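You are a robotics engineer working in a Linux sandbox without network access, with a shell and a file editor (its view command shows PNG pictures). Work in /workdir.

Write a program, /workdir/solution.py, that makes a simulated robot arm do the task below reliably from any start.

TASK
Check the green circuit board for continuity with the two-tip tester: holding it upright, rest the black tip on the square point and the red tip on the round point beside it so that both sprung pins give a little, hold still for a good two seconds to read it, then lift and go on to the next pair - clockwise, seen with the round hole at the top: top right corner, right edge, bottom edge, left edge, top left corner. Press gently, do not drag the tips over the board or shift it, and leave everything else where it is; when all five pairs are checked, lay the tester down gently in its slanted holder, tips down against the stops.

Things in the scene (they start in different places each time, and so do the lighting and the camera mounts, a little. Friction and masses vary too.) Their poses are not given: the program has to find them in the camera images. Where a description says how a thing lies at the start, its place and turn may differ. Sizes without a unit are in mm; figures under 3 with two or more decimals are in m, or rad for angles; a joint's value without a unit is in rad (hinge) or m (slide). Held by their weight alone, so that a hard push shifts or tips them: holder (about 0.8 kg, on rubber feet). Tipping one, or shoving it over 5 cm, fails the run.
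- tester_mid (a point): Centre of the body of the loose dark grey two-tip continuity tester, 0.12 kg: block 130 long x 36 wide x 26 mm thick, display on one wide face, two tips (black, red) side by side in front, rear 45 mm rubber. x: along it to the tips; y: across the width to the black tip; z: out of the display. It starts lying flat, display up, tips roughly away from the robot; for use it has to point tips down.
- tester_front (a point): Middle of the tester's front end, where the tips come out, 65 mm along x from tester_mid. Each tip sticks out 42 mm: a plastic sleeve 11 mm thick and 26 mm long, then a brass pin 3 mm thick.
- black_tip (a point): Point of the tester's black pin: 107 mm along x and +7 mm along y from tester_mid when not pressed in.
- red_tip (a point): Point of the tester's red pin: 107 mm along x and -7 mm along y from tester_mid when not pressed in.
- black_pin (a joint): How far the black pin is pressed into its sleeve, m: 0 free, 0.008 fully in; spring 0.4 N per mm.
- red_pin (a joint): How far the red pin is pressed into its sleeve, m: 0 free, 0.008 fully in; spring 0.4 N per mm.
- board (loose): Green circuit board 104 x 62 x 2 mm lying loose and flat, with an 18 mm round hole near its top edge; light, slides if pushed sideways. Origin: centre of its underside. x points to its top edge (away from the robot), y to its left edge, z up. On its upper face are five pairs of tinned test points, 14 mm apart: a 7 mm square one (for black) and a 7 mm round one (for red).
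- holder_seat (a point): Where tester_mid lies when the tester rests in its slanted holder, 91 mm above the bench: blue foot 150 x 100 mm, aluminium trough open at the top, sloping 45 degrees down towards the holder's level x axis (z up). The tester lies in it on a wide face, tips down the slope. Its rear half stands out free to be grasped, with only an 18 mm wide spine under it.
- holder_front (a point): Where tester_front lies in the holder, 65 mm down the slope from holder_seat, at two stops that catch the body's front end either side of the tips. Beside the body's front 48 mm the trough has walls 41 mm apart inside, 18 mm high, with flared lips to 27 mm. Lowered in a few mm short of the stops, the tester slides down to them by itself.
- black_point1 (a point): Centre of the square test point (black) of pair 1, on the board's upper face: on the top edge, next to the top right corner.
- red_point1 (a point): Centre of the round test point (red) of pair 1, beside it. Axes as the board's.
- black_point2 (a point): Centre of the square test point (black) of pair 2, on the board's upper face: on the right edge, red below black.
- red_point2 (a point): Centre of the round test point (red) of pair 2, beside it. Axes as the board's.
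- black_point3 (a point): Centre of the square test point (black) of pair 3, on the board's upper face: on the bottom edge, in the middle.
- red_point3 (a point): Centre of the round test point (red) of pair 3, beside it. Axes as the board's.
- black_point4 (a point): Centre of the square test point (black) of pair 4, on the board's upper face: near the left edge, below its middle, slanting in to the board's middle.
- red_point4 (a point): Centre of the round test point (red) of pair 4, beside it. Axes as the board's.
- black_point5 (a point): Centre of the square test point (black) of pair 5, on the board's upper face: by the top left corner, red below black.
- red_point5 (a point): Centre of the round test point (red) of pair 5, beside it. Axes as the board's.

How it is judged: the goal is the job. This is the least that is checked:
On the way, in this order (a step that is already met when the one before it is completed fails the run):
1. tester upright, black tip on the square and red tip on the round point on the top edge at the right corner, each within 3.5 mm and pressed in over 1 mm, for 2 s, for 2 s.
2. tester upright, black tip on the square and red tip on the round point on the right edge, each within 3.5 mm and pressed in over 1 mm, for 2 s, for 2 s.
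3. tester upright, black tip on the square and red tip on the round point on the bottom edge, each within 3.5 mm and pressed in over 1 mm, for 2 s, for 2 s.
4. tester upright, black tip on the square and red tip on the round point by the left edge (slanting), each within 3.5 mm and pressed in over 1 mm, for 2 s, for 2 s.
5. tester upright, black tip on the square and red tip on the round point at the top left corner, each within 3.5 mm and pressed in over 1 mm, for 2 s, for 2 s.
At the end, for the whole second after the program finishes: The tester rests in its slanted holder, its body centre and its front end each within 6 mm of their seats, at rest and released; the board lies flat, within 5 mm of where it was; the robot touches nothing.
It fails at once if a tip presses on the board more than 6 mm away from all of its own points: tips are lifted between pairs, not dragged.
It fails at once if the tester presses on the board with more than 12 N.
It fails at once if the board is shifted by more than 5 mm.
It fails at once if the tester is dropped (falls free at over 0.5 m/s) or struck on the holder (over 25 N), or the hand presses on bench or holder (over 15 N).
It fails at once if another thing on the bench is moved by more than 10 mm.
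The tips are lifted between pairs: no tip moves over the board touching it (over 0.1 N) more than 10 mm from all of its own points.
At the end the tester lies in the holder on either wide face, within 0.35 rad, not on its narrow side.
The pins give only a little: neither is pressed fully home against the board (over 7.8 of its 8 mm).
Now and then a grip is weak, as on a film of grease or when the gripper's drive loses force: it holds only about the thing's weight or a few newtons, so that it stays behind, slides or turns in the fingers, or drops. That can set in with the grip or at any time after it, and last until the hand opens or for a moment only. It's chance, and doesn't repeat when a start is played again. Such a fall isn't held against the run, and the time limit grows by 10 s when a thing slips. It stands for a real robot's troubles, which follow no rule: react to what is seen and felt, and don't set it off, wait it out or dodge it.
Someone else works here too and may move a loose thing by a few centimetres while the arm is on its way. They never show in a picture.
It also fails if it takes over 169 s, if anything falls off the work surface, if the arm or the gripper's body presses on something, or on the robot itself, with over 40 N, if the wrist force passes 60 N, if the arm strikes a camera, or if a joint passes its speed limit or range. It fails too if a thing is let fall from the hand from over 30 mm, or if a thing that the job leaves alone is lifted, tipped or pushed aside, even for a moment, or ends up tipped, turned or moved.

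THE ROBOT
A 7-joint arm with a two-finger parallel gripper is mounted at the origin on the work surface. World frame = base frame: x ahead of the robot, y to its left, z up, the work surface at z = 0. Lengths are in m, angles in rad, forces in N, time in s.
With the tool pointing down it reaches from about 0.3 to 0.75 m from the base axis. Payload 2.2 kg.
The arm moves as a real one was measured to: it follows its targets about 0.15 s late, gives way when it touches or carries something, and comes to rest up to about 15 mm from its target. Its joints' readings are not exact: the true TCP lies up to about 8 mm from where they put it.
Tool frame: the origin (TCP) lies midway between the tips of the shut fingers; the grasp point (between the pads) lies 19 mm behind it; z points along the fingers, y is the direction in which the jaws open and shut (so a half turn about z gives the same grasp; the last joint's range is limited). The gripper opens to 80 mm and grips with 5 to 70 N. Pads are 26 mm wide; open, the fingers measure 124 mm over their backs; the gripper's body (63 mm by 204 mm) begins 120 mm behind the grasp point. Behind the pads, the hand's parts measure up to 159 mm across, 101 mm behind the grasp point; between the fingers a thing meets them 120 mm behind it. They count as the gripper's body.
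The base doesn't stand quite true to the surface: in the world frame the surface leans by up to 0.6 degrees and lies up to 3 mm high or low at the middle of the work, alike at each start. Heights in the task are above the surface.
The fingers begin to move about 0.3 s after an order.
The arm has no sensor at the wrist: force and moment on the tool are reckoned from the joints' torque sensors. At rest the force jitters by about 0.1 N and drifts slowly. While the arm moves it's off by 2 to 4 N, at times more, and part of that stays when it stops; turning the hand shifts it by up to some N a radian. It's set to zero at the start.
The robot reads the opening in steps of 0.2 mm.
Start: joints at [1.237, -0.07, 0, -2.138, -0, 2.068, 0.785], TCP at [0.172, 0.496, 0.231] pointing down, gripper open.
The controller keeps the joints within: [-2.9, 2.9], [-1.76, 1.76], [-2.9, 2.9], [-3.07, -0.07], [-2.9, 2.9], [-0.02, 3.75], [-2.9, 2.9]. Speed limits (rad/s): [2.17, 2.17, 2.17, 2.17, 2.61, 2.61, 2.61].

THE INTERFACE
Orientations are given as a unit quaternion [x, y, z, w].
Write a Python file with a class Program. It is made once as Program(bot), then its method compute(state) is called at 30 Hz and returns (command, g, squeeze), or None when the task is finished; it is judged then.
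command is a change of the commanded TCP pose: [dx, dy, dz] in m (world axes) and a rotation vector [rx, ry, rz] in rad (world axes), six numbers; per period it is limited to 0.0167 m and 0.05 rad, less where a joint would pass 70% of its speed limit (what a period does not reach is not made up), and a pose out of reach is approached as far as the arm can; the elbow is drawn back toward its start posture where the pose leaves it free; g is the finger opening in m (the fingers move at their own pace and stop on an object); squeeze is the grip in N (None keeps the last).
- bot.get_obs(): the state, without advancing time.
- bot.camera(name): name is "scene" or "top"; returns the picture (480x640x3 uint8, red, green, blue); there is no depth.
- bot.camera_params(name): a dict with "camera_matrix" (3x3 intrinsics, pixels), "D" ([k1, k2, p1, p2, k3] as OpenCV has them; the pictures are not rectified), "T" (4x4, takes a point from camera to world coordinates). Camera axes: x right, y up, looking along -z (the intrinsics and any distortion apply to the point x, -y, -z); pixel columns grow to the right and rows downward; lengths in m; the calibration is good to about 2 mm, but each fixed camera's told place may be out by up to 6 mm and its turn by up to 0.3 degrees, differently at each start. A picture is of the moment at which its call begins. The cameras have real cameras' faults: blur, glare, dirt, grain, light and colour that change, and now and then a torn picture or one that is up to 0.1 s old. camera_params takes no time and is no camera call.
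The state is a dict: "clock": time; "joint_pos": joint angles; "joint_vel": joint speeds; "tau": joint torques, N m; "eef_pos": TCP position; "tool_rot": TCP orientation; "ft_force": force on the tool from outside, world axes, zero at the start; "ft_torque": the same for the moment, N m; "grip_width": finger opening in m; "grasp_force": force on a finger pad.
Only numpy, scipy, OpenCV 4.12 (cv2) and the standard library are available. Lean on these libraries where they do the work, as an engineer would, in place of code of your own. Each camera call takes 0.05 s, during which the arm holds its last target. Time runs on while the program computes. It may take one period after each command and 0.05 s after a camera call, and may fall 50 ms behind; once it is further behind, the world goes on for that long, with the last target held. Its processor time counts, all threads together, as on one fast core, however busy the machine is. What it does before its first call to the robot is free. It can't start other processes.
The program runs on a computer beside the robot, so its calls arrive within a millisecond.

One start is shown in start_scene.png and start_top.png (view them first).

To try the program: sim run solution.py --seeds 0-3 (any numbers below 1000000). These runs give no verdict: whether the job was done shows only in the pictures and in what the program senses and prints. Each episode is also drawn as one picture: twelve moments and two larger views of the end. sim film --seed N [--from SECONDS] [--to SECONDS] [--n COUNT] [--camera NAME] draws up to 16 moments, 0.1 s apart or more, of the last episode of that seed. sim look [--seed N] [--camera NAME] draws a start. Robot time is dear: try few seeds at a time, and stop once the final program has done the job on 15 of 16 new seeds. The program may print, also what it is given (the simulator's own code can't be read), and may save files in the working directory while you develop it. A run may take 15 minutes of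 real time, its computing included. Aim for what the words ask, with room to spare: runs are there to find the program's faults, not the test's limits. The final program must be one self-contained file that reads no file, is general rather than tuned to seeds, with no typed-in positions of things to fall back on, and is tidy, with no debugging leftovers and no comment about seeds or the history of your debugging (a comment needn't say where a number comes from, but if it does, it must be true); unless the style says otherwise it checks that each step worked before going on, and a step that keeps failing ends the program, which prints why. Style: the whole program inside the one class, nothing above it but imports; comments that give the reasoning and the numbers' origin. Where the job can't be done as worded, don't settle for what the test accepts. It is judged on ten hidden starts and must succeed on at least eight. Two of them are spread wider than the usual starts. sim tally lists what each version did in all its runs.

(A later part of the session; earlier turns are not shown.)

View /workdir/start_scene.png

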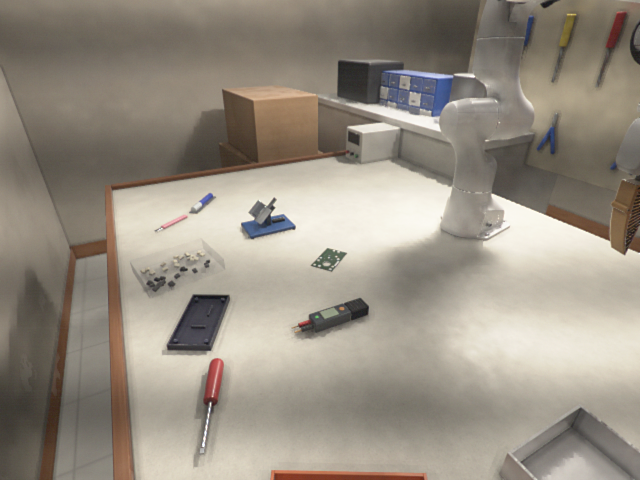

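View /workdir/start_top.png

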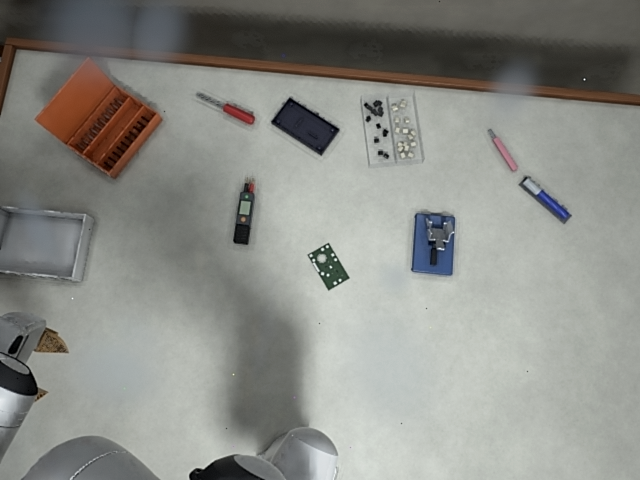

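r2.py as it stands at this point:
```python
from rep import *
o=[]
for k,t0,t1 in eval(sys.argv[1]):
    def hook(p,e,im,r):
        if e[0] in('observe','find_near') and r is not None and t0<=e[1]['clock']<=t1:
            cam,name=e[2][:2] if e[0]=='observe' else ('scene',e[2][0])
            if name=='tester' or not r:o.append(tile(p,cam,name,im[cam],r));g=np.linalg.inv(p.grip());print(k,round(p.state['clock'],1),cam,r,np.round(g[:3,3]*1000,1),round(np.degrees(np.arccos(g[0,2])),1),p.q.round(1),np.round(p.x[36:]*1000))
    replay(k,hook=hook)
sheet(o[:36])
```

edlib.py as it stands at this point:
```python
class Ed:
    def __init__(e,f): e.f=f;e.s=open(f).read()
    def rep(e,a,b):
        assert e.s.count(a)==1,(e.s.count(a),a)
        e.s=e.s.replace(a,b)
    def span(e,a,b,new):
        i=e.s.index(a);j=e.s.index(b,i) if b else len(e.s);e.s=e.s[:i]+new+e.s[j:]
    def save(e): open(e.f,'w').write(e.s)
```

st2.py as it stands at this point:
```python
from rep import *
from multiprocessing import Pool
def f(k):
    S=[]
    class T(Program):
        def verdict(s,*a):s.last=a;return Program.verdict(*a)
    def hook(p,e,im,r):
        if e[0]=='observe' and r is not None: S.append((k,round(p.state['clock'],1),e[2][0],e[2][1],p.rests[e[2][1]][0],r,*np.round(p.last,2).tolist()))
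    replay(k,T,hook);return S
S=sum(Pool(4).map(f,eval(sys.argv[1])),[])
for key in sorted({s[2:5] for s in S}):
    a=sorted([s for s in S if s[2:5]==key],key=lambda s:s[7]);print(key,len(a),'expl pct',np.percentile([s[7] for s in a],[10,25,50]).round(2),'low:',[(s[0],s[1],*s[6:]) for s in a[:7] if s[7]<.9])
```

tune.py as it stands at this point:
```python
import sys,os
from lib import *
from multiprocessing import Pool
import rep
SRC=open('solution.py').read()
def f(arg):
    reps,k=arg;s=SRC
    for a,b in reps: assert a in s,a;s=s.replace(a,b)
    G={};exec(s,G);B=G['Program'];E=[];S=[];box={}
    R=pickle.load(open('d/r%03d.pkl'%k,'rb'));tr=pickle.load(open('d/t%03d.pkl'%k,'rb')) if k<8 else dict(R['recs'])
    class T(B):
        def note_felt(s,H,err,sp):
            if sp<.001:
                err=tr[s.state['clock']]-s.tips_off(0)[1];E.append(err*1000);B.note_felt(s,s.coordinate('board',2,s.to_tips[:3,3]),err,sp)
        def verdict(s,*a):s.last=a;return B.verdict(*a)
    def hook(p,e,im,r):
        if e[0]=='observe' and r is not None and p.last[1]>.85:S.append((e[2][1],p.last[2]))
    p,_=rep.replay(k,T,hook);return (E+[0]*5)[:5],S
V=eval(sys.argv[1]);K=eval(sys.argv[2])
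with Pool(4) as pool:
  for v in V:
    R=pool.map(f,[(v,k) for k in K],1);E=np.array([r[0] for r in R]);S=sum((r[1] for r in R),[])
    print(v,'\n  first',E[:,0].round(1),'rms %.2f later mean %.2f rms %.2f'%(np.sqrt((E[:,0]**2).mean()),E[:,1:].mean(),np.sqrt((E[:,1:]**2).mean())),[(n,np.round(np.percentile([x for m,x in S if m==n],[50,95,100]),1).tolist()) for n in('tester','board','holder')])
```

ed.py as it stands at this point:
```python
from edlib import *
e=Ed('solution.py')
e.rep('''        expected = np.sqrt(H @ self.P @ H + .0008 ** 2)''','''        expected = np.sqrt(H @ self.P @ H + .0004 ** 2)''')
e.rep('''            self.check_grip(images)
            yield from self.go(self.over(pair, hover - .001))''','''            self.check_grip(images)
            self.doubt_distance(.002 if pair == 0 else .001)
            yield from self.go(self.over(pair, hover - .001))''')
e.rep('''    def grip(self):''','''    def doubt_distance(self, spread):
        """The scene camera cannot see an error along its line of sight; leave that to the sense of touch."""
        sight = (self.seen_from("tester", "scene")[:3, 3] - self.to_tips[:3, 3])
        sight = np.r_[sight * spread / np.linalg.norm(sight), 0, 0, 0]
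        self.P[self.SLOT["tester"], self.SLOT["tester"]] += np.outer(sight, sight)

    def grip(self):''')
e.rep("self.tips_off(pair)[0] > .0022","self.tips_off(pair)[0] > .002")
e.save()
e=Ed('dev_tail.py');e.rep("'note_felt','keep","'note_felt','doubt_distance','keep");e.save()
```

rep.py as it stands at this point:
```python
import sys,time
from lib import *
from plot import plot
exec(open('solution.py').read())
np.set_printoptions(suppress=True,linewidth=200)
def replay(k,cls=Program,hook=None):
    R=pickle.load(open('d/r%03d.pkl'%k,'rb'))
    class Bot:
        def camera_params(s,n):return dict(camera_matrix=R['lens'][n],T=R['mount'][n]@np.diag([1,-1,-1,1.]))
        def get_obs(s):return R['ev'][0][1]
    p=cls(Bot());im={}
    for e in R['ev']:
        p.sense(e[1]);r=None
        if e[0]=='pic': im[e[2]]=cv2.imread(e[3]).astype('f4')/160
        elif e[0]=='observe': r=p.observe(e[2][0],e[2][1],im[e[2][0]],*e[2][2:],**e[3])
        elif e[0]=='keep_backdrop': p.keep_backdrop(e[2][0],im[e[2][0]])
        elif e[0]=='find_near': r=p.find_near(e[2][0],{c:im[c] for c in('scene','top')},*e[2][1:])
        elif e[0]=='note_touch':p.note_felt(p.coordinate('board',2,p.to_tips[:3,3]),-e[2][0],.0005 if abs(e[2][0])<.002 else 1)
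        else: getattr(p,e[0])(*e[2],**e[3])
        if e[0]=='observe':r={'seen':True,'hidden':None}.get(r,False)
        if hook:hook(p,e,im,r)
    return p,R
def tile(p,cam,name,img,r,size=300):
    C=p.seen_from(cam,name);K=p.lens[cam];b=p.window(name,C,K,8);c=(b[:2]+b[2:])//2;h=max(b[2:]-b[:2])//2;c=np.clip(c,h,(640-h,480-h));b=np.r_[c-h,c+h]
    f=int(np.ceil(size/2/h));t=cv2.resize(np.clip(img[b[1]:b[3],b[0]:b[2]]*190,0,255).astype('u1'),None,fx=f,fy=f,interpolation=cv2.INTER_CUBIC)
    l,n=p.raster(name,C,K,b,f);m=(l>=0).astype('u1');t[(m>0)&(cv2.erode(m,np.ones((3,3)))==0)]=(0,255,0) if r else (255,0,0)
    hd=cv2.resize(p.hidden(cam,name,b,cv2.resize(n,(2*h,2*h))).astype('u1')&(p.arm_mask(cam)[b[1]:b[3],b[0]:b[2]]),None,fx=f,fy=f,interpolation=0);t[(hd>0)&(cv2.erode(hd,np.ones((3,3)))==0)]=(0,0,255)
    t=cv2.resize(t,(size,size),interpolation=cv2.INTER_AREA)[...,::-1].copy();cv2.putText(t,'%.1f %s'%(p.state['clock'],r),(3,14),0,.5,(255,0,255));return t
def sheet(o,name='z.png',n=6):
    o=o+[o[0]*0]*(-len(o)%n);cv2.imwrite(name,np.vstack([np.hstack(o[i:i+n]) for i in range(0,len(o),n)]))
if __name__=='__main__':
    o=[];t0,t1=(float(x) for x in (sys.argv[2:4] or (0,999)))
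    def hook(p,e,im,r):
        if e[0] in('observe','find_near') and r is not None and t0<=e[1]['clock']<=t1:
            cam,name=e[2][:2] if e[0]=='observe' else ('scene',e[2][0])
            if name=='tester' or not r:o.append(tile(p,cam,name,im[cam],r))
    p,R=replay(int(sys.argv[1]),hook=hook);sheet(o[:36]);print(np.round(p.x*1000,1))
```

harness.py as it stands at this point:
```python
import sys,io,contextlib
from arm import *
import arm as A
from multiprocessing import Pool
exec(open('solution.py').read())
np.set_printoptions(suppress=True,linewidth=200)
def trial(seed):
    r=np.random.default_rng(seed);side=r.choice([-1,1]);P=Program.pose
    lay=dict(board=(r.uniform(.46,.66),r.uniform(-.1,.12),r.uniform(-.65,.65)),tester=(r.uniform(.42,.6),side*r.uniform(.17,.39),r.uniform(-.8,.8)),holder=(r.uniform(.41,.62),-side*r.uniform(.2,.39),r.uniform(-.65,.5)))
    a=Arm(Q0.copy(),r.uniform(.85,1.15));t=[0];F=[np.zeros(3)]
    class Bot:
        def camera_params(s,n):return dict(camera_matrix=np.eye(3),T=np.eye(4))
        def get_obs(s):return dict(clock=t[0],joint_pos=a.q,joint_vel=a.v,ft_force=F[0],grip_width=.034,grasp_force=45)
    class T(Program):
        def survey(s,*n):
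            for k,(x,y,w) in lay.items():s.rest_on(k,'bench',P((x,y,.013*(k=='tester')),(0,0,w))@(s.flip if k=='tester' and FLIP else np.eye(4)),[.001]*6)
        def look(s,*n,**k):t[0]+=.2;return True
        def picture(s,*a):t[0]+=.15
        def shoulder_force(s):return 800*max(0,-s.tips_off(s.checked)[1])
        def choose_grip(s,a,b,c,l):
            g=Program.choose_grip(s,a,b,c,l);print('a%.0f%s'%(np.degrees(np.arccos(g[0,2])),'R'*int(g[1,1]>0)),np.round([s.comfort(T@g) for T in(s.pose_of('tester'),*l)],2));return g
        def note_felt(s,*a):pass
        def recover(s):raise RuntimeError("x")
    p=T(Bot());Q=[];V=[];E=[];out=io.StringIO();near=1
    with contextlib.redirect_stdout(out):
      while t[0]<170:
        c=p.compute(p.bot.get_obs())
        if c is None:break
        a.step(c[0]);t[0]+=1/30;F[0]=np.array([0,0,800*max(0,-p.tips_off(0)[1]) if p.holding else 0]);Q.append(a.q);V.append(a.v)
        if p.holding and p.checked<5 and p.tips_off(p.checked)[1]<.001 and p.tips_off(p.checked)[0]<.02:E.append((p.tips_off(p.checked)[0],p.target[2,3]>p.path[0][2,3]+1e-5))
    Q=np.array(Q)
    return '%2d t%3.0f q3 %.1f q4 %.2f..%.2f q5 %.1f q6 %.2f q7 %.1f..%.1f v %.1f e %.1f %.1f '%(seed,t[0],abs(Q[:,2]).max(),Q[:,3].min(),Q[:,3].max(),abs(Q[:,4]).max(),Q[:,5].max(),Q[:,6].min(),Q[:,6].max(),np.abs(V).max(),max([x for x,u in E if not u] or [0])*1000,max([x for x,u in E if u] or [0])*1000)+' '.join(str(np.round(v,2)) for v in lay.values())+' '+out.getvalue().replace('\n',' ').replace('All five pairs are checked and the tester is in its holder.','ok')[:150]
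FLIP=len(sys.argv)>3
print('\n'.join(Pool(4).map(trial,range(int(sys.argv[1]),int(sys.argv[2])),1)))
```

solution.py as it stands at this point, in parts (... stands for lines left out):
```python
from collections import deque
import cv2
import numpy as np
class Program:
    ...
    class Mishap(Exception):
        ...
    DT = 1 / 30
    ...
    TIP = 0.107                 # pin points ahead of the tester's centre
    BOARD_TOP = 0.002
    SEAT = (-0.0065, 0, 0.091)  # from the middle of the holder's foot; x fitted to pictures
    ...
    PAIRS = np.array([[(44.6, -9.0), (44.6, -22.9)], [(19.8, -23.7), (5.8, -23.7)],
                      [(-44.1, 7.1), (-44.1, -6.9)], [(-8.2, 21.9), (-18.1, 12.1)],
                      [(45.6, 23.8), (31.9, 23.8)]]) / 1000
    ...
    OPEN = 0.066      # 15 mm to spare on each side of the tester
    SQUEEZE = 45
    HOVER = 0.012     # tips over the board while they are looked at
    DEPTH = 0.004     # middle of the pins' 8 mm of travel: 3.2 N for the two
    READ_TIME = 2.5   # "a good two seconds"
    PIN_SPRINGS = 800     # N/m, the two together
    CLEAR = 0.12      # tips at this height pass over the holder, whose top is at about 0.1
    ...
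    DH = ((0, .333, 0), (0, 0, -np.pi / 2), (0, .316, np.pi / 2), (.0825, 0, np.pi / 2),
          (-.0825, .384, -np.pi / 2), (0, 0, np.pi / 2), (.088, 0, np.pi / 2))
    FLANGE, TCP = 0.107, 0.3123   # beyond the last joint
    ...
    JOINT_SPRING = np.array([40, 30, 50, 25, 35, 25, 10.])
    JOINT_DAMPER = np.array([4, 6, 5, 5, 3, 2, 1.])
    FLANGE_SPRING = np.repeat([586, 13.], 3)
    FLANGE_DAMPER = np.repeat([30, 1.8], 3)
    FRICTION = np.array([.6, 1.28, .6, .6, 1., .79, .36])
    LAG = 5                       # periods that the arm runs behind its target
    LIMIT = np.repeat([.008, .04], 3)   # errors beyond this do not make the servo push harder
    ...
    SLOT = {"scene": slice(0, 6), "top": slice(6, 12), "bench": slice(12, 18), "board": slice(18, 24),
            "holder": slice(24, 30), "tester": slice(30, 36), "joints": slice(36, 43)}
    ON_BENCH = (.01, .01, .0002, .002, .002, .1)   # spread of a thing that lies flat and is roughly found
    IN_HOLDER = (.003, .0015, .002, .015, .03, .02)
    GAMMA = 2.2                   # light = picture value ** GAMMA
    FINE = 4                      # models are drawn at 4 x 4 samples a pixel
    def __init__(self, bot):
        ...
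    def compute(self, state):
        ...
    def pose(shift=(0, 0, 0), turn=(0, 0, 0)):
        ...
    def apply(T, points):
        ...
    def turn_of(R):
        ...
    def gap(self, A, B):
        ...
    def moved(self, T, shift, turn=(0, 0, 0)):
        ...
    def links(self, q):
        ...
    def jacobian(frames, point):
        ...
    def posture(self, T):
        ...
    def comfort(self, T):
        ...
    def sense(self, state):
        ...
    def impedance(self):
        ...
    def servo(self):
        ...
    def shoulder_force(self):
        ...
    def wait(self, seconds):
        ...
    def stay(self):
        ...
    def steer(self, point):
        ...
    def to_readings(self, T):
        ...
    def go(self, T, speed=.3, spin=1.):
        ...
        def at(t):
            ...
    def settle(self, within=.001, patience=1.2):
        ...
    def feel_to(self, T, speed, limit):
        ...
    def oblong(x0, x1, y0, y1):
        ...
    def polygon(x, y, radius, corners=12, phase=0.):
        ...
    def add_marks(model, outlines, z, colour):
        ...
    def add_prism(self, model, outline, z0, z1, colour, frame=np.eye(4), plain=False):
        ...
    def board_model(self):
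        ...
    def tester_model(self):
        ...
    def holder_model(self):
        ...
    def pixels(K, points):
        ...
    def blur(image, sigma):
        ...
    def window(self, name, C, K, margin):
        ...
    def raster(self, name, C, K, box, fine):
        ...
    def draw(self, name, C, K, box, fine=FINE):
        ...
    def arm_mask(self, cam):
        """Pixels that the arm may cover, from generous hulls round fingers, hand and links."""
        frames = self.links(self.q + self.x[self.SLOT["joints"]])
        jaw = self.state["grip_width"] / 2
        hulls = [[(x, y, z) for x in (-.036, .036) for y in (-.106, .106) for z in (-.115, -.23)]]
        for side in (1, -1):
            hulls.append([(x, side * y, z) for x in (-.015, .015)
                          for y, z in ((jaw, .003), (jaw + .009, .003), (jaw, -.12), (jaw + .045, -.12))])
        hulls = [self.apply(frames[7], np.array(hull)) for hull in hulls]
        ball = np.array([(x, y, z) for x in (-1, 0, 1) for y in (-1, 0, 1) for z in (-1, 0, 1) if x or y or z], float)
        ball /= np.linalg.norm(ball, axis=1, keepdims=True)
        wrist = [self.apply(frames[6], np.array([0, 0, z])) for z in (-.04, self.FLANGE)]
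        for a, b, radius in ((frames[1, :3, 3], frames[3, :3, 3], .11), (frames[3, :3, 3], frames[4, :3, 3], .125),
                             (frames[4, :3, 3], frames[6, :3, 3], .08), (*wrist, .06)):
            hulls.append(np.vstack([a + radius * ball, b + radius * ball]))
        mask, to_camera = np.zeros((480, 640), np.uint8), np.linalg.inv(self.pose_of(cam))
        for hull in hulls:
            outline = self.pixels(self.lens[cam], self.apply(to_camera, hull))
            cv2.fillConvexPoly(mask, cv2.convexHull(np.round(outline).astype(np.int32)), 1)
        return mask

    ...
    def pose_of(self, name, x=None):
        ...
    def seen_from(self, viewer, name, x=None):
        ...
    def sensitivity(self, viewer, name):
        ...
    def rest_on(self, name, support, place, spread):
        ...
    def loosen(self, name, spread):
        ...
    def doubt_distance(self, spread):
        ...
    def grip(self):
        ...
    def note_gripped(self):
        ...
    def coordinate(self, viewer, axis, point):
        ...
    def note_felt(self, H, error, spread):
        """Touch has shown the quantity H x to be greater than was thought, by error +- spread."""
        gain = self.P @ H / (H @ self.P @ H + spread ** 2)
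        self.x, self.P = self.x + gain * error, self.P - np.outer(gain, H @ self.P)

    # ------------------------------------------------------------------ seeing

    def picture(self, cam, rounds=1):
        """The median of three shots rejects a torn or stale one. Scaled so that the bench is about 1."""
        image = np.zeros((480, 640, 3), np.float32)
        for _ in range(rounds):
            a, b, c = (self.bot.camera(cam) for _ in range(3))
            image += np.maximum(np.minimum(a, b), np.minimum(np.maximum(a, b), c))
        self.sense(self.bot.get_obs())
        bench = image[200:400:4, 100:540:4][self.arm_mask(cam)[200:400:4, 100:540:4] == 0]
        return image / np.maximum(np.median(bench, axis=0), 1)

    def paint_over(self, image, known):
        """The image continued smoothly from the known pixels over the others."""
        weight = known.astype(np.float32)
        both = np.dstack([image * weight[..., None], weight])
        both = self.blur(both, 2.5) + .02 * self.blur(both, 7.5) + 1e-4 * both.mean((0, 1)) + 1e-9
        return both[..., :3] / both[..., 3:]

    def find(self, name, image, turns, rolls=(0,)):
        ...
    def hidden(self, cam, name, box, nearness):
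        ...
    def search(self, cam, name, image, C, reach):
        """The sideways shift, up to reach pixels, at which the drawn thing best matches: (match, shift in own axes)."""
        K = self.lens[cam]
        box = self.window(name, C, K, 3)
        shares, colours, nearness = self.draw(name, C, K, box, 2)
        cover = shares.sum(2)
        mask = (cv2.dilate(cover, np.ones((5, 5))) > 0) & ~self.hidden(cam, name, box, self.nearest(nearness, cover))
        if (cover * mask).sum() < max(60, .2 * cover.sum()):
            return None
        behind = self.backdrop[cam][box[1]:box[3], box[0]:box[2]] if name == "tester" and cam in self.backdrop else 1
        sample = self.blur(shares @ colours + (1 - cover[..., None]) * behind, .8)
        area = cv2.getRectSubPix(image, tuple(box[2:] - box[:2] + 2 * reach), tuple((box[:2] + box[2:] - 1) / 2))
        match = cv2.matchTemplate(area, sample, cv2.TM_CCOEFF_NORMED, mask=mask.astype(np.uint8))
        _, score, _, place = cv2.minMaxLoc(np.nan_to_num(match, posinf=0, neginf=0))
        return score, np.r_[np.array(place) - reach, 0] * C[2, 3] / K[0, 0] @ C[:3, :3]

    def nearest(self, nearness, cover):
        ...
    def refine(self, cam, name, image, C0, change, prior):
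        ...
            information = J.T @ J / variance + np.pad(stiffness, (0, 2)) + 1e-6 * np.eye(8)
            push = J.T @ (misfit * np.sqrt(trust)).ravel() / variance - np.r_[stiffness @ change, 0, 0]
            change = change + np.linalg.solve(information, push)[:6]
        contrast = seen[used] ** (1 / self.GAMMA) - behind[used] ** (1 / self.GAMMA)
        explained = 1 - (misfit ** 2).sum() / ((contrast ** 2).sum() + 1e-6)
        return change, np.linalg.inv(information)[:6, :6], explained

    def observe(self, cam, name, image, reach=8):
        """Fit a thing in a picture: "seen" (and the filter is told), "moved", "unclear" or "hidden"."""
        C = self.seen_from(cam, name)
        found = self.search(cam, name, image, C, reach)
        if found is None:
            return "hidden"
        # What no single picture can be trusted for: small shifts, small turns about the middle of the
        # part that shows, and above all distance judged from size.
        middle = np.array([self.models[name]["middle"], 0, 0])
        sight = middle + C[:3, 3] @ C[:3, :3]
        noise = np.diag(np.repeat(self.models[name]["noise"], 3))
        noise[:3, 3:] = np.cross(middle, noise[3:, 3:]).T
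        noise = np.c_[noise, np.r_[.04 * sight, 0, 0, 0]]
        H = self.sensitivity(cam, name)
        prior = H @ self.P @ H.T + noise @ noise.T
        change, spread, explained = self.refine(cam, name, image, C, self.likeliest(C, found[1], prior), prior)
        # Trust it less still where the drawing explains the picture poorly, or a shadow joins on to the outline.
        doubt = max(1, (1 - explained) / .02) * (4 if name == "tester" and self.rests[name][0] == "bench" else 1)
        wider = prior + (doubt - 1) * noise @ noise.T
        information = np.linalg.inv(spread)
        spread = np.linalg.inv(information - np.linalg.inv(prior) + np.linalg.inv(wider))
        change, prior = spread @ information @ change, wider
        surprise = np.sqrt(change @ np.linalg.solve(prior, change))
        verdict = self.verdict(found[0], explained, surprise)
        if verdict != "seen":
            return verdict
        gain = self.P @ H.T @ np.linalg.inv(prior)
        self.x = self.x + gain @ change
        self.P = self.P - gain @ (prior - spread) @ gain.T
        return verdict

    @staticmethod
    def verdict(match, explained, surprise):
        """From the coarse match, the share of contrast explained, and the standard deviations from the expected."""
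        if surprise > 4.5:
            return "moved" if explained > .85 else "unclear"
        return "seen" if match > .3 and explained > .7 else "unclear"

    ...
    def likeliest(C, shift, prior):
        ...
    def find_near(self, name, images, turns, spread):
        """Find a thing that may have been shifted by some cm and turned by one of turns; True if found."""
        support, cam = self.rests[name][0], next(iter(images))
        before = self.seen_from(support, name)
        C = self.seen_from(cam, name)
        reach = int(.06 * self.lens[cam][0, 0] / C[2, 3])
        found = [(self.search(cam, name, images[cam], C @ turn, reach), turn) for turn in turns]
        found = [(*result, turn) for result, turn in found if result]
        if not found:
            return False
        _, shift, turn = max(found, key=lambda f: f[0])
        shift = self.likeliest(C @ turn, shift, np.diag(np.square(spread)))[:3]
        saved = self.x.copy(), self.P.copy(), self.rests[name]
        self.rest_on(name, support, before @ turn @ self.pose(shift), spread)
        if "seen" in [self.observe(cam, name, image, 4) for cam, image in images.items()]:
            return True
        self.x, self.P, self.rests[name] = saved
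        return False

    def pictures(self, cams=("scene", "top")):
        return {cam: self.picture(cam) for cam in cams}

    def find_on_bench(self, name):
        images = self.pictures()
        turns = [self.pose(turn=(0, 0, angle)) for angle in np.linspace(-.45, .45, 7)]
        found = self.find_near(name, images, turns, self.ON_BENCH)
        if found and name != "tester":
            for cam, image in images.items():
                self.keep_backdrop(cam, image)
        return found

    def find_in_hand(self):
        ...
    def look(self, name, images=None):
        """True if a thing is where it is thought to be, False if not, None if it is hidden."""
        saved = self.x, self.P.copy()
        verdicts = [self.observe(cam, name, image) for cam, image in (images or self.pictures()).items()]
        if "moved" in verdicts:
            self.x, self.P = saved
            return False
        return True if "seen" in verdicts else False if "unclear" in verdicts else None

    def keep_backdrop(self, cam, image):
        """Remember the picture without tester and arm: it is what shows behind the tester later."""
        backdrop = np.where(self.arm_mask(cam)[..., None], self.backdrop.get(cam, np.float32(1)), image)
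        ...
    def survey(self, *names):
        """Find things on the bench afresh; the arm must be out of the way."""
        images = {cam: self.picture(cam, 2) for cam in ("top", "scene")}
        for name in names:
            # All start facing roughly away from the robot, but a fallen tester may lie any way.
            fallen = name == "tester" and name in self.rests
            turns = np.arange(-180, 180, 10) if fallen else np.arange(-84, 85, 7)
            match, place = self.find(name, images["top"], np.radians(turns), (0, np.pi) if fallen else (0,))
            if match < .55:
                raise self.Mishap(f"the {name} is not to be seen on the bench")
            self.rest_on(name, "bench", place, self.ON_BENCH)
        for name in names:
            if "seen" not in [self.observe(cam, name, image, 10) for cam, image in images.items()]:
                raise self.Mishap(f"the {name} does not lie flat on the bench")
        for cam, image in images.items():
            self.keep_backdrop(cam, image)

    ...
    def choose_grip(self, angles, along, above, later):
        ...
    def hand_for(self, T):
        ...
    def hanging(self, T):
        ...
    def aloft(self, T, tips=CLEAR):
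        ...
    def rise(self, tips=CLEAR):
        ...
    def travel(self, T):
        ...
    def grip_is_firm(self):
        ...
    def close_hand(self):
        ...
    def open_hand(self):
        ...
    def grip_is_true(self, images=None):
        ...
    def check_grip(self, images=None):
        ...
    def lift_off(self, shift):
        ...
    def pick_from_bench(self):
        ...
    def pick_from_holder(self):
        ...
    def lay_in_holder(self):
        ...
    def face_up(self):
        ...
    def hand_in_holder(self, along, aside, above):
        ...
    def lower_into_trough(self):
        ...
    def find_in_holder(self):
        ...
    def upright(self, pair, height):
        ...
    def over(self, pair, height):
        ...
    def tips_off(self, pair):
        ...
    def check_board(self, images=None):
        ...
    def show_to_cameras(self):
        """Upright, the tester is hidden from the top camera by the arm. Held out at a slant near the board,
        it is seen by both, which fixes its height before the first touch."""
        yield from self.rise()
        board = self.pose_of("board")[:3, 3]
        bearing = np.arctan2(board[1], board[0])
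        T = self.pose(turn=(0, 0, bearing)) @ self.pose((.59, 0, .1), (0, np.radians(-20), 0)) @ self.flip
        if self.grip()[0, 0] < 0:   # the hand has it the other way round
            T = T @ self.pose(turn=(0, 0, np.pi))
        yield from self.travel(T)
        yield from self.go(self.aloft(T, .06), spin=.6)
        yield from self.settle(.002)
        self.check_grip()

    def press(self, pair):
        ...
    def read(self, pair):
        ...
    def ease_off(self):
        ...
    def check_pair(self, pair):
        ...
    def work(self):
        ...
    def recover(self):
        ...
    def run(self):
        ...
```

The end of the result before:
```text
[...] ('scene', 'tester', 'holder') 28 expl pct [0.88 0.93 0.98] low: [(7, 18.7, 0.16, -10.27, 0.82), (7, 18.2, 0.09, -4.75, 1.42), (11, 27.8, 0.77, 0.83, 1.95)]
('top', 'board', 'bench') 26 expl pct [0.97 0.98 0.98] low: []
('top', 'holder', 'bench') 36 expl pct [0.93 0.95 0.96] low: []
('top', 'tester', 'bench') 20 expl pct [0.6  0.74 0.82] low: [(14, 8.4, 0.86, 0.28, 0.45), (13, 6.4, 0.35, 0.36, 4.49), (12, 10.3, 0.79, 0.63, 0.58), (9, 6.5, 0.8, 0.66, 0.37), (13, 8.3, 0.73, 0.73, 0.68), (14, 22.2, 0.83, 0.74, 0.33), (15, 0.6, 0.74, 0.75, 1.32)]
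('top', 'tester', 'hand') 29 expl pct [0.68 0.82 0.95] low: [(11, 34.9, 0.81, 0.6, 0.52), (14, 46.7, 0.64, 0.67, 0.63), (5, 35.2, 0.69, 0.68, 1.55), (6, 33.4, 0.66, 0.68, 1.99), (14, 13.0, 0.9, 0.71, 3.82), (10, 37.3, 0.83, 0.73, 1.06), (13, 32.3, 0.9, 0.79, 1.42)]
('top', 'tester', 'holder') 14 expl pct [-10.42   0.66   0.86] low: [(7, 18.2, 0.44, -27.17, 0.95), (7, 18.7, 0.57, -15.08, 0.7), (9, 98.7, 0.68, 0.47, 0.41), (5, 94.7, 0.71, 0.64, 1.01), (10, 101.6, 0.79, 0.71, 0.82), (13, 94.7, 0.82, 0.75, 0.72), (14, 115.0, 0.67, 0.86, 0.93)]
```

```bash
cd /workdir; export OMP_NUM_THREADS=1 OPENBLAS_NUM_THREADS=1; python3 r2.py "[(12,33,33.5),(6,18,21),(11,34,35),(14,46,47),(10,37,38),(9,98,99),(9,6,7)]" >/dev/null
```

View /workdir/z.png

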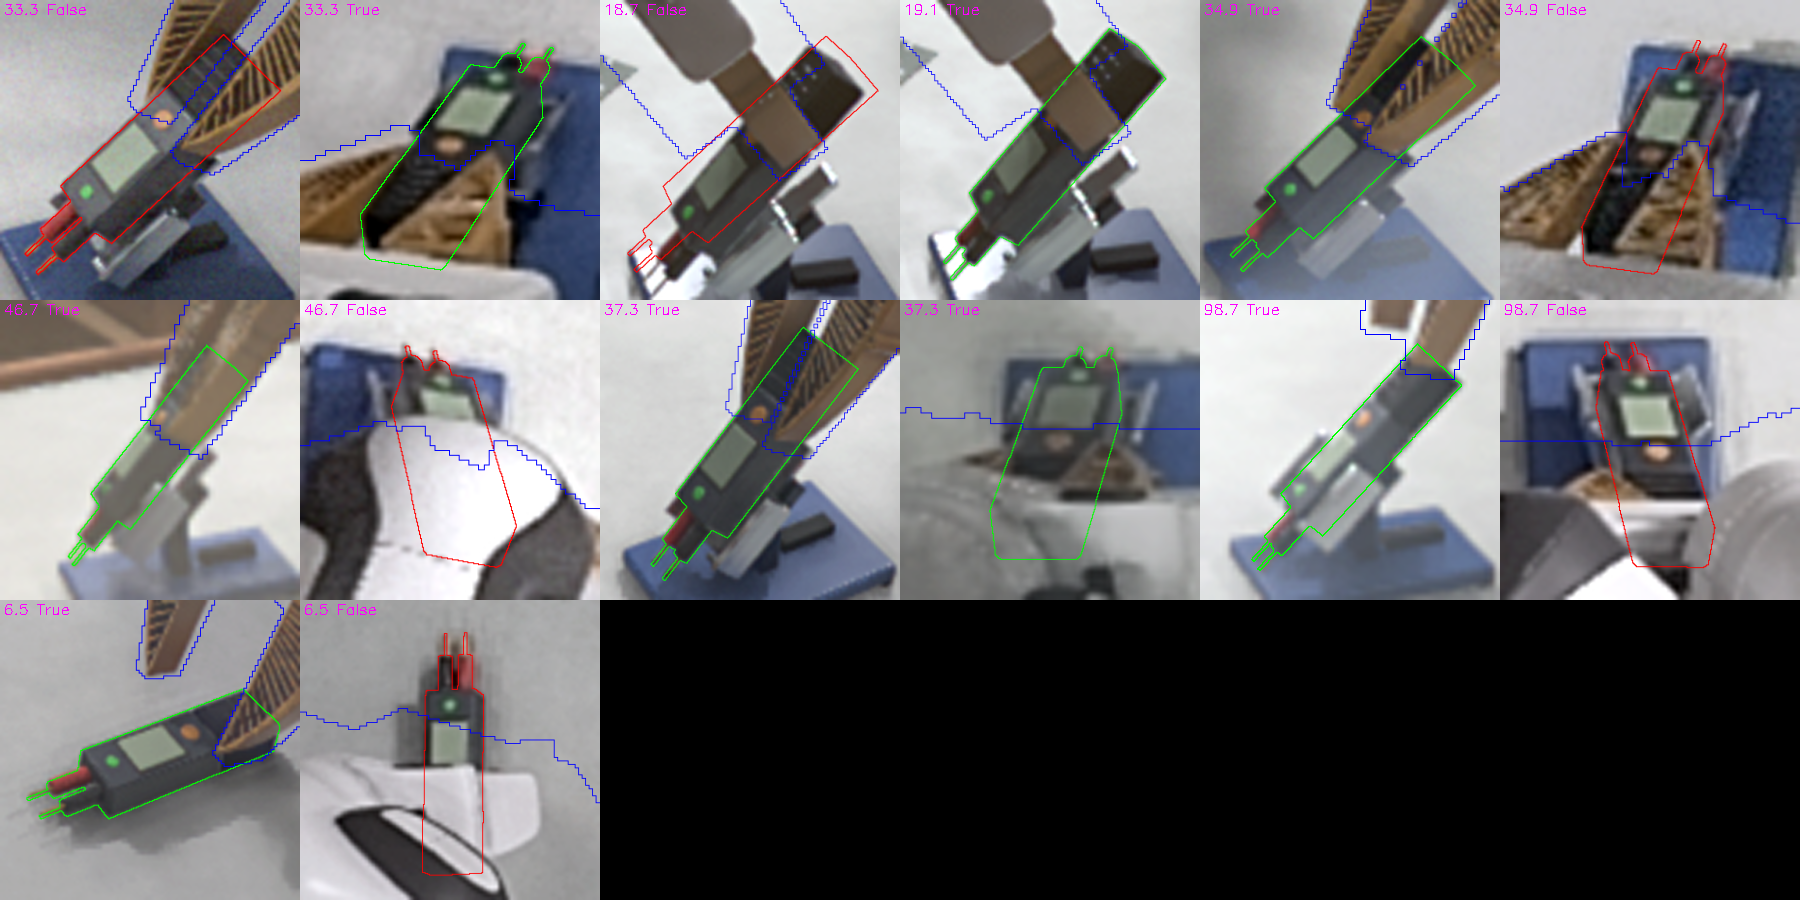

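```bash
cd /workdir; cat > ed.py <<'E'
from edlib import *
e=Ed('solution.py')
e.rep("(frames[4, :3, 3], frames[6, :3, 3], .08)","(frames[4, :3, 3], frames[6, :3, 3], .095)")
e.rep("def observe(self, cam, name, image, reach=8):","def observe(self, cam, name, image, reach=.04):")
e.rep('''the drawn thing best matches: (match, shift in own axes)."""
        K = self.lens[cam]
''','''the drawn thing best matches.

        Returns the match and the shift in the thing's axes, or None if too little of it can be seen."""
        K = self.lens[cam]
        reach = int(reach * K[0, 0] / C[2, 3])
''')
e.rep("up to reach pixels, at","up to reach, at")
e.rep("max(60, .2 * cover.sum())","max(60, (.3 if cam == \"top\" else .2) * cover.sum())")
e.rep('''        change, spread, explained = self.refine(cam, name, image, C, self.likeliest(C, found[1], prior), prior)
''','''        # The search can be led astray by shadows, so a far match has to beat the expected place.
        starts = [self.likeliest(C, found[1], prior)] + ([np.zeros(6)] if np.linalg.norm(found[1]) > .005 else [])
        change, spread, explained = max((self.refine(cam, name, image, C, start, prior) for start in starts), key=lambda fit: fit[2])
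''')
e.rep("match > .3 and explained > .7","explained > .8")
e.rep("verdict = self.verdict(found[0], explained, surprise)","verdict = self.verdict(explained, surprise)")
e.rep("def verdict(match, explained, surprise)","def verdict(explained, surprise)")
e.rep("From the coarse match, the share of contrast explained, and","From the share of contrast explained and")
e.rep('''        reach = int(.06 * self.lens[cam][0, 0] / C[2, 3])
''','');e.rep("C @ turn, reach), turn)","C @ turn, .06), turn)")
e.rep("self.observe(cam, name, image, 4)","self.observe(cam, name, image, .01)");e.rep("self.observe(cam, name, image, 10)","self.observe(cam, name, image, .025)")
e.span("    def picture(self","    def paint_over",'''    def pictures(self, cams=("scene", "top"), rounds=1):
        """A picture from each camera, scaled so that the bench is about 1, and the joint readings to go with them.

        Each is the median of three shots, which rejects a torn or stale one; more rounds lessen the grain."""
        images = dict.fromkeys(cams, np.float32(0))
        for _ in range(rounds):
            shots = [[self.bot.camera(cam) for cam in cams] for _ in range(2)]
            self.sense(self.bot.get_obs())
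            for cam, a, b in zip(cams, *shots):
                images[cam] = images[cam] + np.maximum(np.minimum(a, b), np.minimum(np.maximum(a, b), self.bot.camera(cam)))
        middle = np.s_[200:400:4, 100:540:4]
        return {cam: image / np.maximum(np.median(image[middle][self.arm_mask(cam)[middle] == 0], axis=0), 1)
                for cam, image in images.items()}

''')
e.span('''    def pictures(self, cams=("scene", "top")):''',"    def find_on_bench","")
e.rep('''images = {cam: self.picture(cam, 2) for cam in ("top", "scene")}''','''images = self.pictures(("top", "scene"), 2)''')
e.rep('''        saved = self.x, self.P.copy()
        verdicts = [self.observe(cam, name, image) for cam, image in (images or self.pictures()).items()]
        if "moved" in verdicts:
            self.x, self.P = saved
            return False
        return True if "seen" in verdicts else False if "unclear" in verdicts else None
''','''        saved = self.x, self.P
        images = images or self.pictures()
        verdicts = [self.observe(cam, name, image) for cam, image in images.items()]
        if "unclear" in verdicts and "seen" not in verdicts and "moved" not in verdicts:   # perhaps a bad picture
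            verdicts = [self.observe(cam, name, image) for cam, image in self.pictures(list(images)).items()]
        if "moved" in verdicts:
            self.x, self.P = saved
            return False
        return True if "seen" in verdicts else False if "unclear" in verdicts else None
''')
e.span('''        board = self.pose_of("board")[:3, 3]
        bearing''','''        yield from self.settle(.002)
        self.check_grip()''','''        board = self.pose_of("board")[:3, 3]
        # Tilted 32 degrees and turned 40 to the left, it pokes out from under the forearm and faces the scene camera.
        T = self.pose(turn=(0, 0, np.arctan2(board[1], board[0]) + np.radians(40))) @ self.pose(turn=(0, np.radians(-32), 0)) @ self.flip
        if self.grip()[0, 0] < 0:   # the hand has it the other way round
            T = T @ self.pose(turn=(0, 0, np.pi))
        tips = np.r_[board[:2] * .58 / np.hypot(*board[:2]), .07]
        T = self.moved(T, tips - (T @ self.grip() @ self.to_tips)[:3, 3])
        yield from self.travel(T)
        yield from self.go(T, spin=.7)
''')
e.save()
e=Ed('dev_tail.py')
e.span("    def picture(","    def verdict",'''    def pictures(s,*a):
        I=Base.pictures(s,*a)
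        for cam,i in I.items():s.ev.append(('pic',s.state,cam,np.clip(i*160+.5,0,255).astype('u1')))
        return I
''')
e.rep("s.last=a;","s.last=(0,*a);")
e.save()
e=Ed('rep.py');e.rep("im[e[2][0]],*e[2][2:],**e[3])","im[e[2][0]],*[x if x<1 else .025 for x in e[2][2:]],**e[3])");e.save()
for f in('tune.py','st2.py','st.py'):
    e=Ed(f);e.rep("s.last=a;","s.last=(0,*a);");e.save()
e=Ed('harness.py');e.rep("def picture(s,*a):t[0]+=.15","def pictures(s,*a):t[0]+=.15");e.save()
E
python3 ed.py; export OMP_NUM_THREADS=1 OPENBLAS_NUM_THREADS=1; python3 st2.py "range(4,16)"; python3 tune.py "[[]]" "range(4,16)"; python3 harness.py 0 32 | cut -c1-230
```

```text
('scene', 'board', 'bench') 87 expl pct [0.96 0.98 0.99] low: []
('scene', 'holder', 'bench') 12 expl pct [0.89 0.94 0.96] low: [(6, 0.6, 0.0, 0.81, 0.62), (11, 0.6, 0.0, 0.89, 0.8)]
('scene', 'tester', 'bench') 28 expl pct [0.91 0.94 0.96] low: [(14, 8.4, 0.0, 0.77, 1.63)]
('scene', 'tester', 'hand') 192 expl pct [0.97 0.99 0.99] low: [(12, 33.3, 0.0, 0.15, 0.88), (6, 18.7, 0.0, 0.82, 4.48), (11, 12.6, 0.0, 0.83, 1.33), (7, 36.8, 0.0, 0.87, 1.59), (4, 89.2, 0.0, 0.89, 0.91), (11, 34.9, 0.0, 0.89, 0.89)]
('scene', 'tester', 'holder') 28 expl pct [0.88 0.93 0.97] low: [(7, 18.2, 0.0, -4.76, 1.31), (7, 18.7, 0.0, -0.78, 1.72), (11, 27.8, 0.0, 0.83, 1.93)]
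('top', 'board', 'bench') 25 expl pct [0.97 0.98 0.98] low: []
('top', 'holder', 'bench') 36 expl pct [0.93 0.95 0.96] low: []
('top', 'tester', 'bench') 15 expl pct [0.74 0.77 0.89] low: [(13, 6.4, 0.0, 0.71, 1.68), (13, 8.3, 0.0, 0.73, 0.82), (15, 0.6, 0.0, 0.75, 1.32), (6, 0.6, 0.0, 0.76, 1.04), (12, 0.6, 0.0, 0.78, 1.48), (10, 0.6, 0.0, 0.85, 1.35), (13, 0.6, 0.0, 0.87, 1.2)]
('top', 'tester', 'hand') 15 expl pct [0.69 0.83 0.91] low: [(11, 34.9, 0.0, 0.6, 0.51), (14, 46.7, 0.0, 0.69, 0.53), (14, 13.0, 0.0, 0.7, 3.8), (12, 33.3, 0.0, 0.81, 1.03), (14, 109.6, 0.0, 0.85, 0.77), (4, 28.9, 0.0, 0.87, 1.39)]
('top', 'tester', 'holder') 13 expl pct [0.65 0.8  0.89] low: [(7, 18.7, 0.0, -0.0, 0.19), (5, 94.7, 0.0, 0.64, 1.06), (10, 101.6, 0.0, 0.71, 0.84), (13, 94.7, 0.0, 0.8, 0.84), (15, 159.5, 0.0, 0.86, 0.7), (6, 95.1, 0.0, 0.87, 0.86), (4, 94.5, 0.0, 0.89, 1.39)]
[] 
  first [-1.8 -1.4 -1.7  0.5 -0.2 -1.  -1.9 -0.7 -0.4  0.  -1.9 -0.7] rms 1.22 later mean -0.08 rms 0.36 [('tester', [1.1, 2.6, 8.4]), ('board', [0.6, 1.2, 2.0]), ('holder', [1.2, 2.2, 2.8])]
 0 t 89 q3 0.2 q4 -2.56..-1.13 q5 0.9 q6 2.79 q7 -1.0..2.5 v 1.2 e 0.5 1.6 [ 0.51 -0.09 -0.63] [0.57 0.37 0.17] [ 0.56 -0.3   0.43] a75 [0.33 0.24] a15 [0.47 0.49 0.65] ok 
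 1 t 91 q3 0.7 q4 -2.57..-1.05 q5 0.9 q6 2.69 q7 -0.9..2.8 v 1.5 e 0.6 1.4 [ 0.65 -0.07  0.58] [ 0.48 -0.26  0.52] [ 0.5   0.3  -0.62] a75 [0.39 0.45] a15 [0.22 0.18 0.31] ok 
 2 t 89 q3 0.4 q4 -2.80..-1.80 q5 1.1 q6 2.81 q7 -1.0..2.8 v 1.2 e 0.7 1.0 [ 0.52  0.08 -0.53] [ 0.53  0.33 -0.5 ] [ 0.42 -0.25  0.11] a75 [0.5 0.5] a15 [0.32 0.51 0.35] ok 
 3 t 89 q3 0.4 q4 -2.58..-1.06 q5 1.0 q6 2.86 q7 -1.0..1.9 v 1.3 e 0.5 1.2 [0.51 0.08 0.11] [ 0.44  0.27 -0.03] [ 0.44 -0.34 -0.52] a80 [0.25 0.24] a30 [0.3  0.3  0.59] ok 
 4 t 91 q3 0.4 q4 -2.57..-1.20 q5 1.0 q6 2.83 q7 -1.0..2.7 v 1.2 e 0.6 1.8 [ 0.56  0.11 -0.54] [0.53 0.25 0.48] [ 0.45 -0.37 -0.02] a80 [0.27 0.28] a20 [0.35 0.39 0.44] ok 
 5 t 89 q3 0.5 q4 -2.70..-1.42 q5 1.1 q6 2.76 q7 -1.4..2.5 v 1.2 e 0.6 1.2 [ 0.62  0.01 -0.28] [ 0.43  0.25 -0.15] [ 0.42 -0.21  0.5 ] a85 [0.34 0.53] a10 [0.35 0.33 0.46] ok 
 6 t 90 q3 0.6 q4 -2.58..-1.60 q5 0.9 q6 2.63 q7 -0.9..2.6 v 1.3 e 0.6 0.8 [ 0.53 -0.02 -0.16] [ 0.6  -0.31  0.28] [ 0.48  0.33 -0.51] a75 [0.45 0.43] a20 [0.56 0.4  0.6 ] ok 
 7 t 95 q3 0.3 q4 -2.56..-1.14 q5 0.9 q6 2.90 q7 -2.8..2.6 v 1.3 e 0.6 0.9 [ 0.64  0.07 -0.36] [ 0.47  0.36 -0.79] [ 0.58 -0.35 -0.11] a55R [0.49 0.27] a15 [0.23 0.22 0.46] ok 
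 8 t 89 q3 0.3 q4 -2.79..-0.84 q5 1.3 q6 3.02 q7 -0.9..1.8 v 1.7 e 0.4 1.0 [ 0.66 -0.03  0.38] [ 0.58  0.26 -0.1 ] [ 0.49 -0.22 -0.1 ] a80 [0.4  0.32] a15 [0.08 0.09 0.32] ok 
 9 t 88 q3 0.5 q4 -2.58..-1.42 q5 0.9 q6 2.76 q7 -1.2..1.8 v 1.3 e 0.5 1.4 [0.52 0.03 0.36] [ 0.55 -0.37  0.58] [ 0.6   0.21 -0.15] a60 [0.48 0.34] a25 [0.35 0.36 0.55] ok 
10 t 93 q3 0.3 q4 -2.56..-0.71 q5 0.9 q6 2.88 q7 -0.9..2.7 v 1.2 e 0.5 1.5 [ 0.5   0.08 -0.46] [0.51 0.2  0.3 ] [ 0.59 -0.28  0.45] a80 [0.22 0.13] a15 [0.47 0.53 0.49] ok 
11 t 97 q3 0.7 q4 -2.57..-1.17 q5 1.1 q6 2.83 q7 -0.9..2.8 v 1.3 e 0.6 0.8 [ 0.56  0.03 -0.61] [ 0.45 -0.37 -0.69] [0.44 0.38 0.07] a80 [0.27 0.27] a15 [0.34 0.45 0.33] ok 
12 t 88 q3 0.4 q4 -2.55..-1.23 q5 1.0 q6 2.76 q7 -1.3..2.6 v 1.2 e 0.5 0.7 [ 0.65 -0.06 -0.42] [0.48 0.22 0.27] [ 0.43 -0.37  0.34] a85 [0.35 0.37] a10 [0.41 0.25 0.41] ok 
13 t 88 q3 0.4 q4 -2.55..-1.38 q5 0.9 q6 2.79 q7 -1.4..2.7 v 1.2 e 0.7 0.9 [ 0.63  0.08 -0.31] [0.43 0.38 0.18] [ 0.41 -0.37  0.48] a80 [0.32 0.48] a10 [0.46 0.31 0.45] ok 
14 t 89 q3 0.5 q4 -2.58..-1.42 q5 1.1 q6 2.76 q7 -1.2..1.7 v 1.3 e 0.5 1.9 [0.53 0.05 0.47] [ 0.54 -0.29  0.42] [0.56 0.29 0.01] a60 [0.35 0.35] a25 [0.34 0.33 0.52] ok 
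15 t 89 q3 0.3 q4 -2.56..-1.34 q5 0.9 q6 2.72 q7 -1.1..2.7 v 1.2 e 0.5 1.7 [ 0.62 -0.02 -0.59] [0.52 0.2  0.35] [ 0.48 -0.29  0.47] a85 [0.38 0.38] a15 [0.46 0.29 0.48] ok 
16 t 91 q3 0.3 q4 -2.56..-0.95 q5 1.0 q6 2.98 q7 -0.9..2.2 v 1.2 e 0.5 0.5 [ 0.55 -0.08 -0.2 ] [0.53 0.17 0.6 ] [ 0.59 -0.21  0.27] a75 [0.13 0.19] a15 [0.33 0.4  0.56] ok 
17 t 89 q3 0.3 q4 -2.60..-1.17 q5 1.3 q6 2.92 q7 -1.1..2.7 v 1.8 e 0.7 0.7 [ 0.49  0.02 -0.17] [ 0.46  0.25 -0.11] [ 0.54 -0.34 -0.63] a65 [0.21 0.24] a30 [0.38 0.37 0.56] ok 
18 t 92 q3 0.3 q4 -2.58..-0.85 q5 1.0 q6 2.92 q7 -1.0..2.4 v 1.3 e 0.5 1.0 [ 0.6  -0.04 -0.54] [0.59 0.29 0.23] [ 0.53 -0.29 -0.51] a75 [0.26 0.16] a25 [0.19 0.17 0.55] ok 
19 t 91 q3 0.3 q4 -2.55..-1.16 q5 1.1 q6 2.69 q7 -1.2..2.7 v 1.2 e 0.7 1.7 [ 0.65 -0.04 -0.57] [0.48 0.33 0.45] [ 0.52 -0.26  0.4 ] a85 [0.41 0.27] a10 [0.34 0.29 0.33] ok 
20 t 93 q3 0.3 q4 -2.57..-1.14 q5 1.2 q6 2.85 q7 -2.8..1.9 v 1.3 e 0.4 1.8 [ 0.55 -0.07  0.03] [ 0.49  0.19 -0.64] [ 0.62 -0.33 -0.13] a55R [0.26 0.23] a20 [0.27 0.33 0.53] ok 
21 t 94 q3 0.5 q4 -2.57..-1.33 q5 1.1 q6 2.80 q7 -0.9..2.7 v 1.3 e 0.5 1.0 [ 0.58  0.06 -0.53] [ 0.53 -0.39 -0.12] [0.43 0.38 0.13] a75 [0.33 0.32] a15 [0.3  0.39 0.38] ok 
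22 t 90 q3 0.3 q4 -2.59..-0.70 q5 1.0 q6 2.91 q7 -1.0..1.7 v 1.4 e 0.5 1.5 [ 0.5  -0.08  0.2 ] [0.5  0.39 0.56] [ 0.59 -0.21 -0.01] a75 [0.2  0.12] a30 [0.4  0.33 0.54] ok 
23 t 95 q3 0.8 q4 -2.57..-1.34 q5 1.0 q6 2.73 q7 -0.9..2.6 v 1.3 e 0.7 0.9 [ 0.59 -0.07 -0.5 ] [ 0.54 -0.36 -0.48] [ 0.46  0.34 -0.11] a80 [0.37 0.33] a15 [0.38 0.34 0.53] ok 
24 t 90 q3 0.6 q4 -2.62..-1.35 q5 0.9 q6 2.87 q7 -1.0..2.0 v 1.3 e 0.5 1.4 [0.54 0.03 0.01] [ 0.52 -0.3   0.6 ] [0.43 0.34 0.29] a75 [0.5  0.36] a25 [0.23 0.3  0.57] ok 
25 t 94 q3 0.3 q4 -2.74..-0.62 q5 1.0 q6 3.05 q7 -1.0..1.9 v 1.4 e 0.5 1.7 [ 0.46 -0.05 -0.17] [0.42 0.21 0.79] [ 0.58 -0.22 -0.39] a75 [0.05 0.11] a30 [0.35 0.42 0.58] ok 
26 t 87 q3 0.3 q4 -2.59..-1.22 q5 1.0 q6 2.82 q7 -1.0..1.6 v 1.4 e 0.5 1.3 [ 0.51 -0.09  0.28] [0.57 0.29 0.21] [ 0.45 -0.31 -0.45] a80 [0.37 0.29] a30 [0.29 0.33 0.52] ok 
27 t 92 q3 0.5 q4 -2.66..-1.28 q5 1.0 q6 2.84 q7 -1.0..2.0 v 1.4 e 0.6 1.1 [ 0.52 -0.07 -0.23] [ 0.59 -0.34 -0.78] [0.45 0.26 0.43] a80 [0.44 0.34] a30 [0.27 0.27 0.59] ok 
28 t 94 q3 0.3 q4 -2.83..-1.01 q5 2.2 q6 3.22 q7 -1.3..2.7 v 4.7 e 0.6 1.1 [ 0.64  0.07 -0.61] [0.43 0.24 0.6 ] [ 0.61 -0.3   0.25] a65 [-0.35  0.18] a20 [0.47 0.21 0.38] ok 
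29 t 88 q3 0.3 q4 -2.63..-1.04 q5 1.0 q6 2.84 q7 -1.0..2.2 v 1.4 e 0.6 1.8 [ 0.56  0.01 -0.31] [ 0.44  0.17 -0.17] [ 0.49 -0.2  -0.38] a85 [0.3  0.25] a30 [0.27 0.2  0.55] ok 
30 t 91 q3 0.8 q4 -2.68..-1.30 q5 0.9 q6 2.82 q7 -1.0..1.9 v 1.4 e 0.4 0.8 [ 0.55 -0.08  0.12] [ 0.56 -0.36 -0.28] [0.43 0.28 0.03] a80 [0.42 0.4 ] a25 [0.29 0.28 0.51] ok 
31 t 87 q3 0.4 q4 -2.58..-1.35 q5 1.0 q6 2.72 q7 -1.1..2.5 v 1.3 e 0.6 1.3 [ 0.47  0.05 -0.04] [ 0.54  0.18 -0.72] [ 0.45 -0.39 -0.3 ] a70 [0.44 0.32] a30 [0.38 0.39 0.57] ok
```

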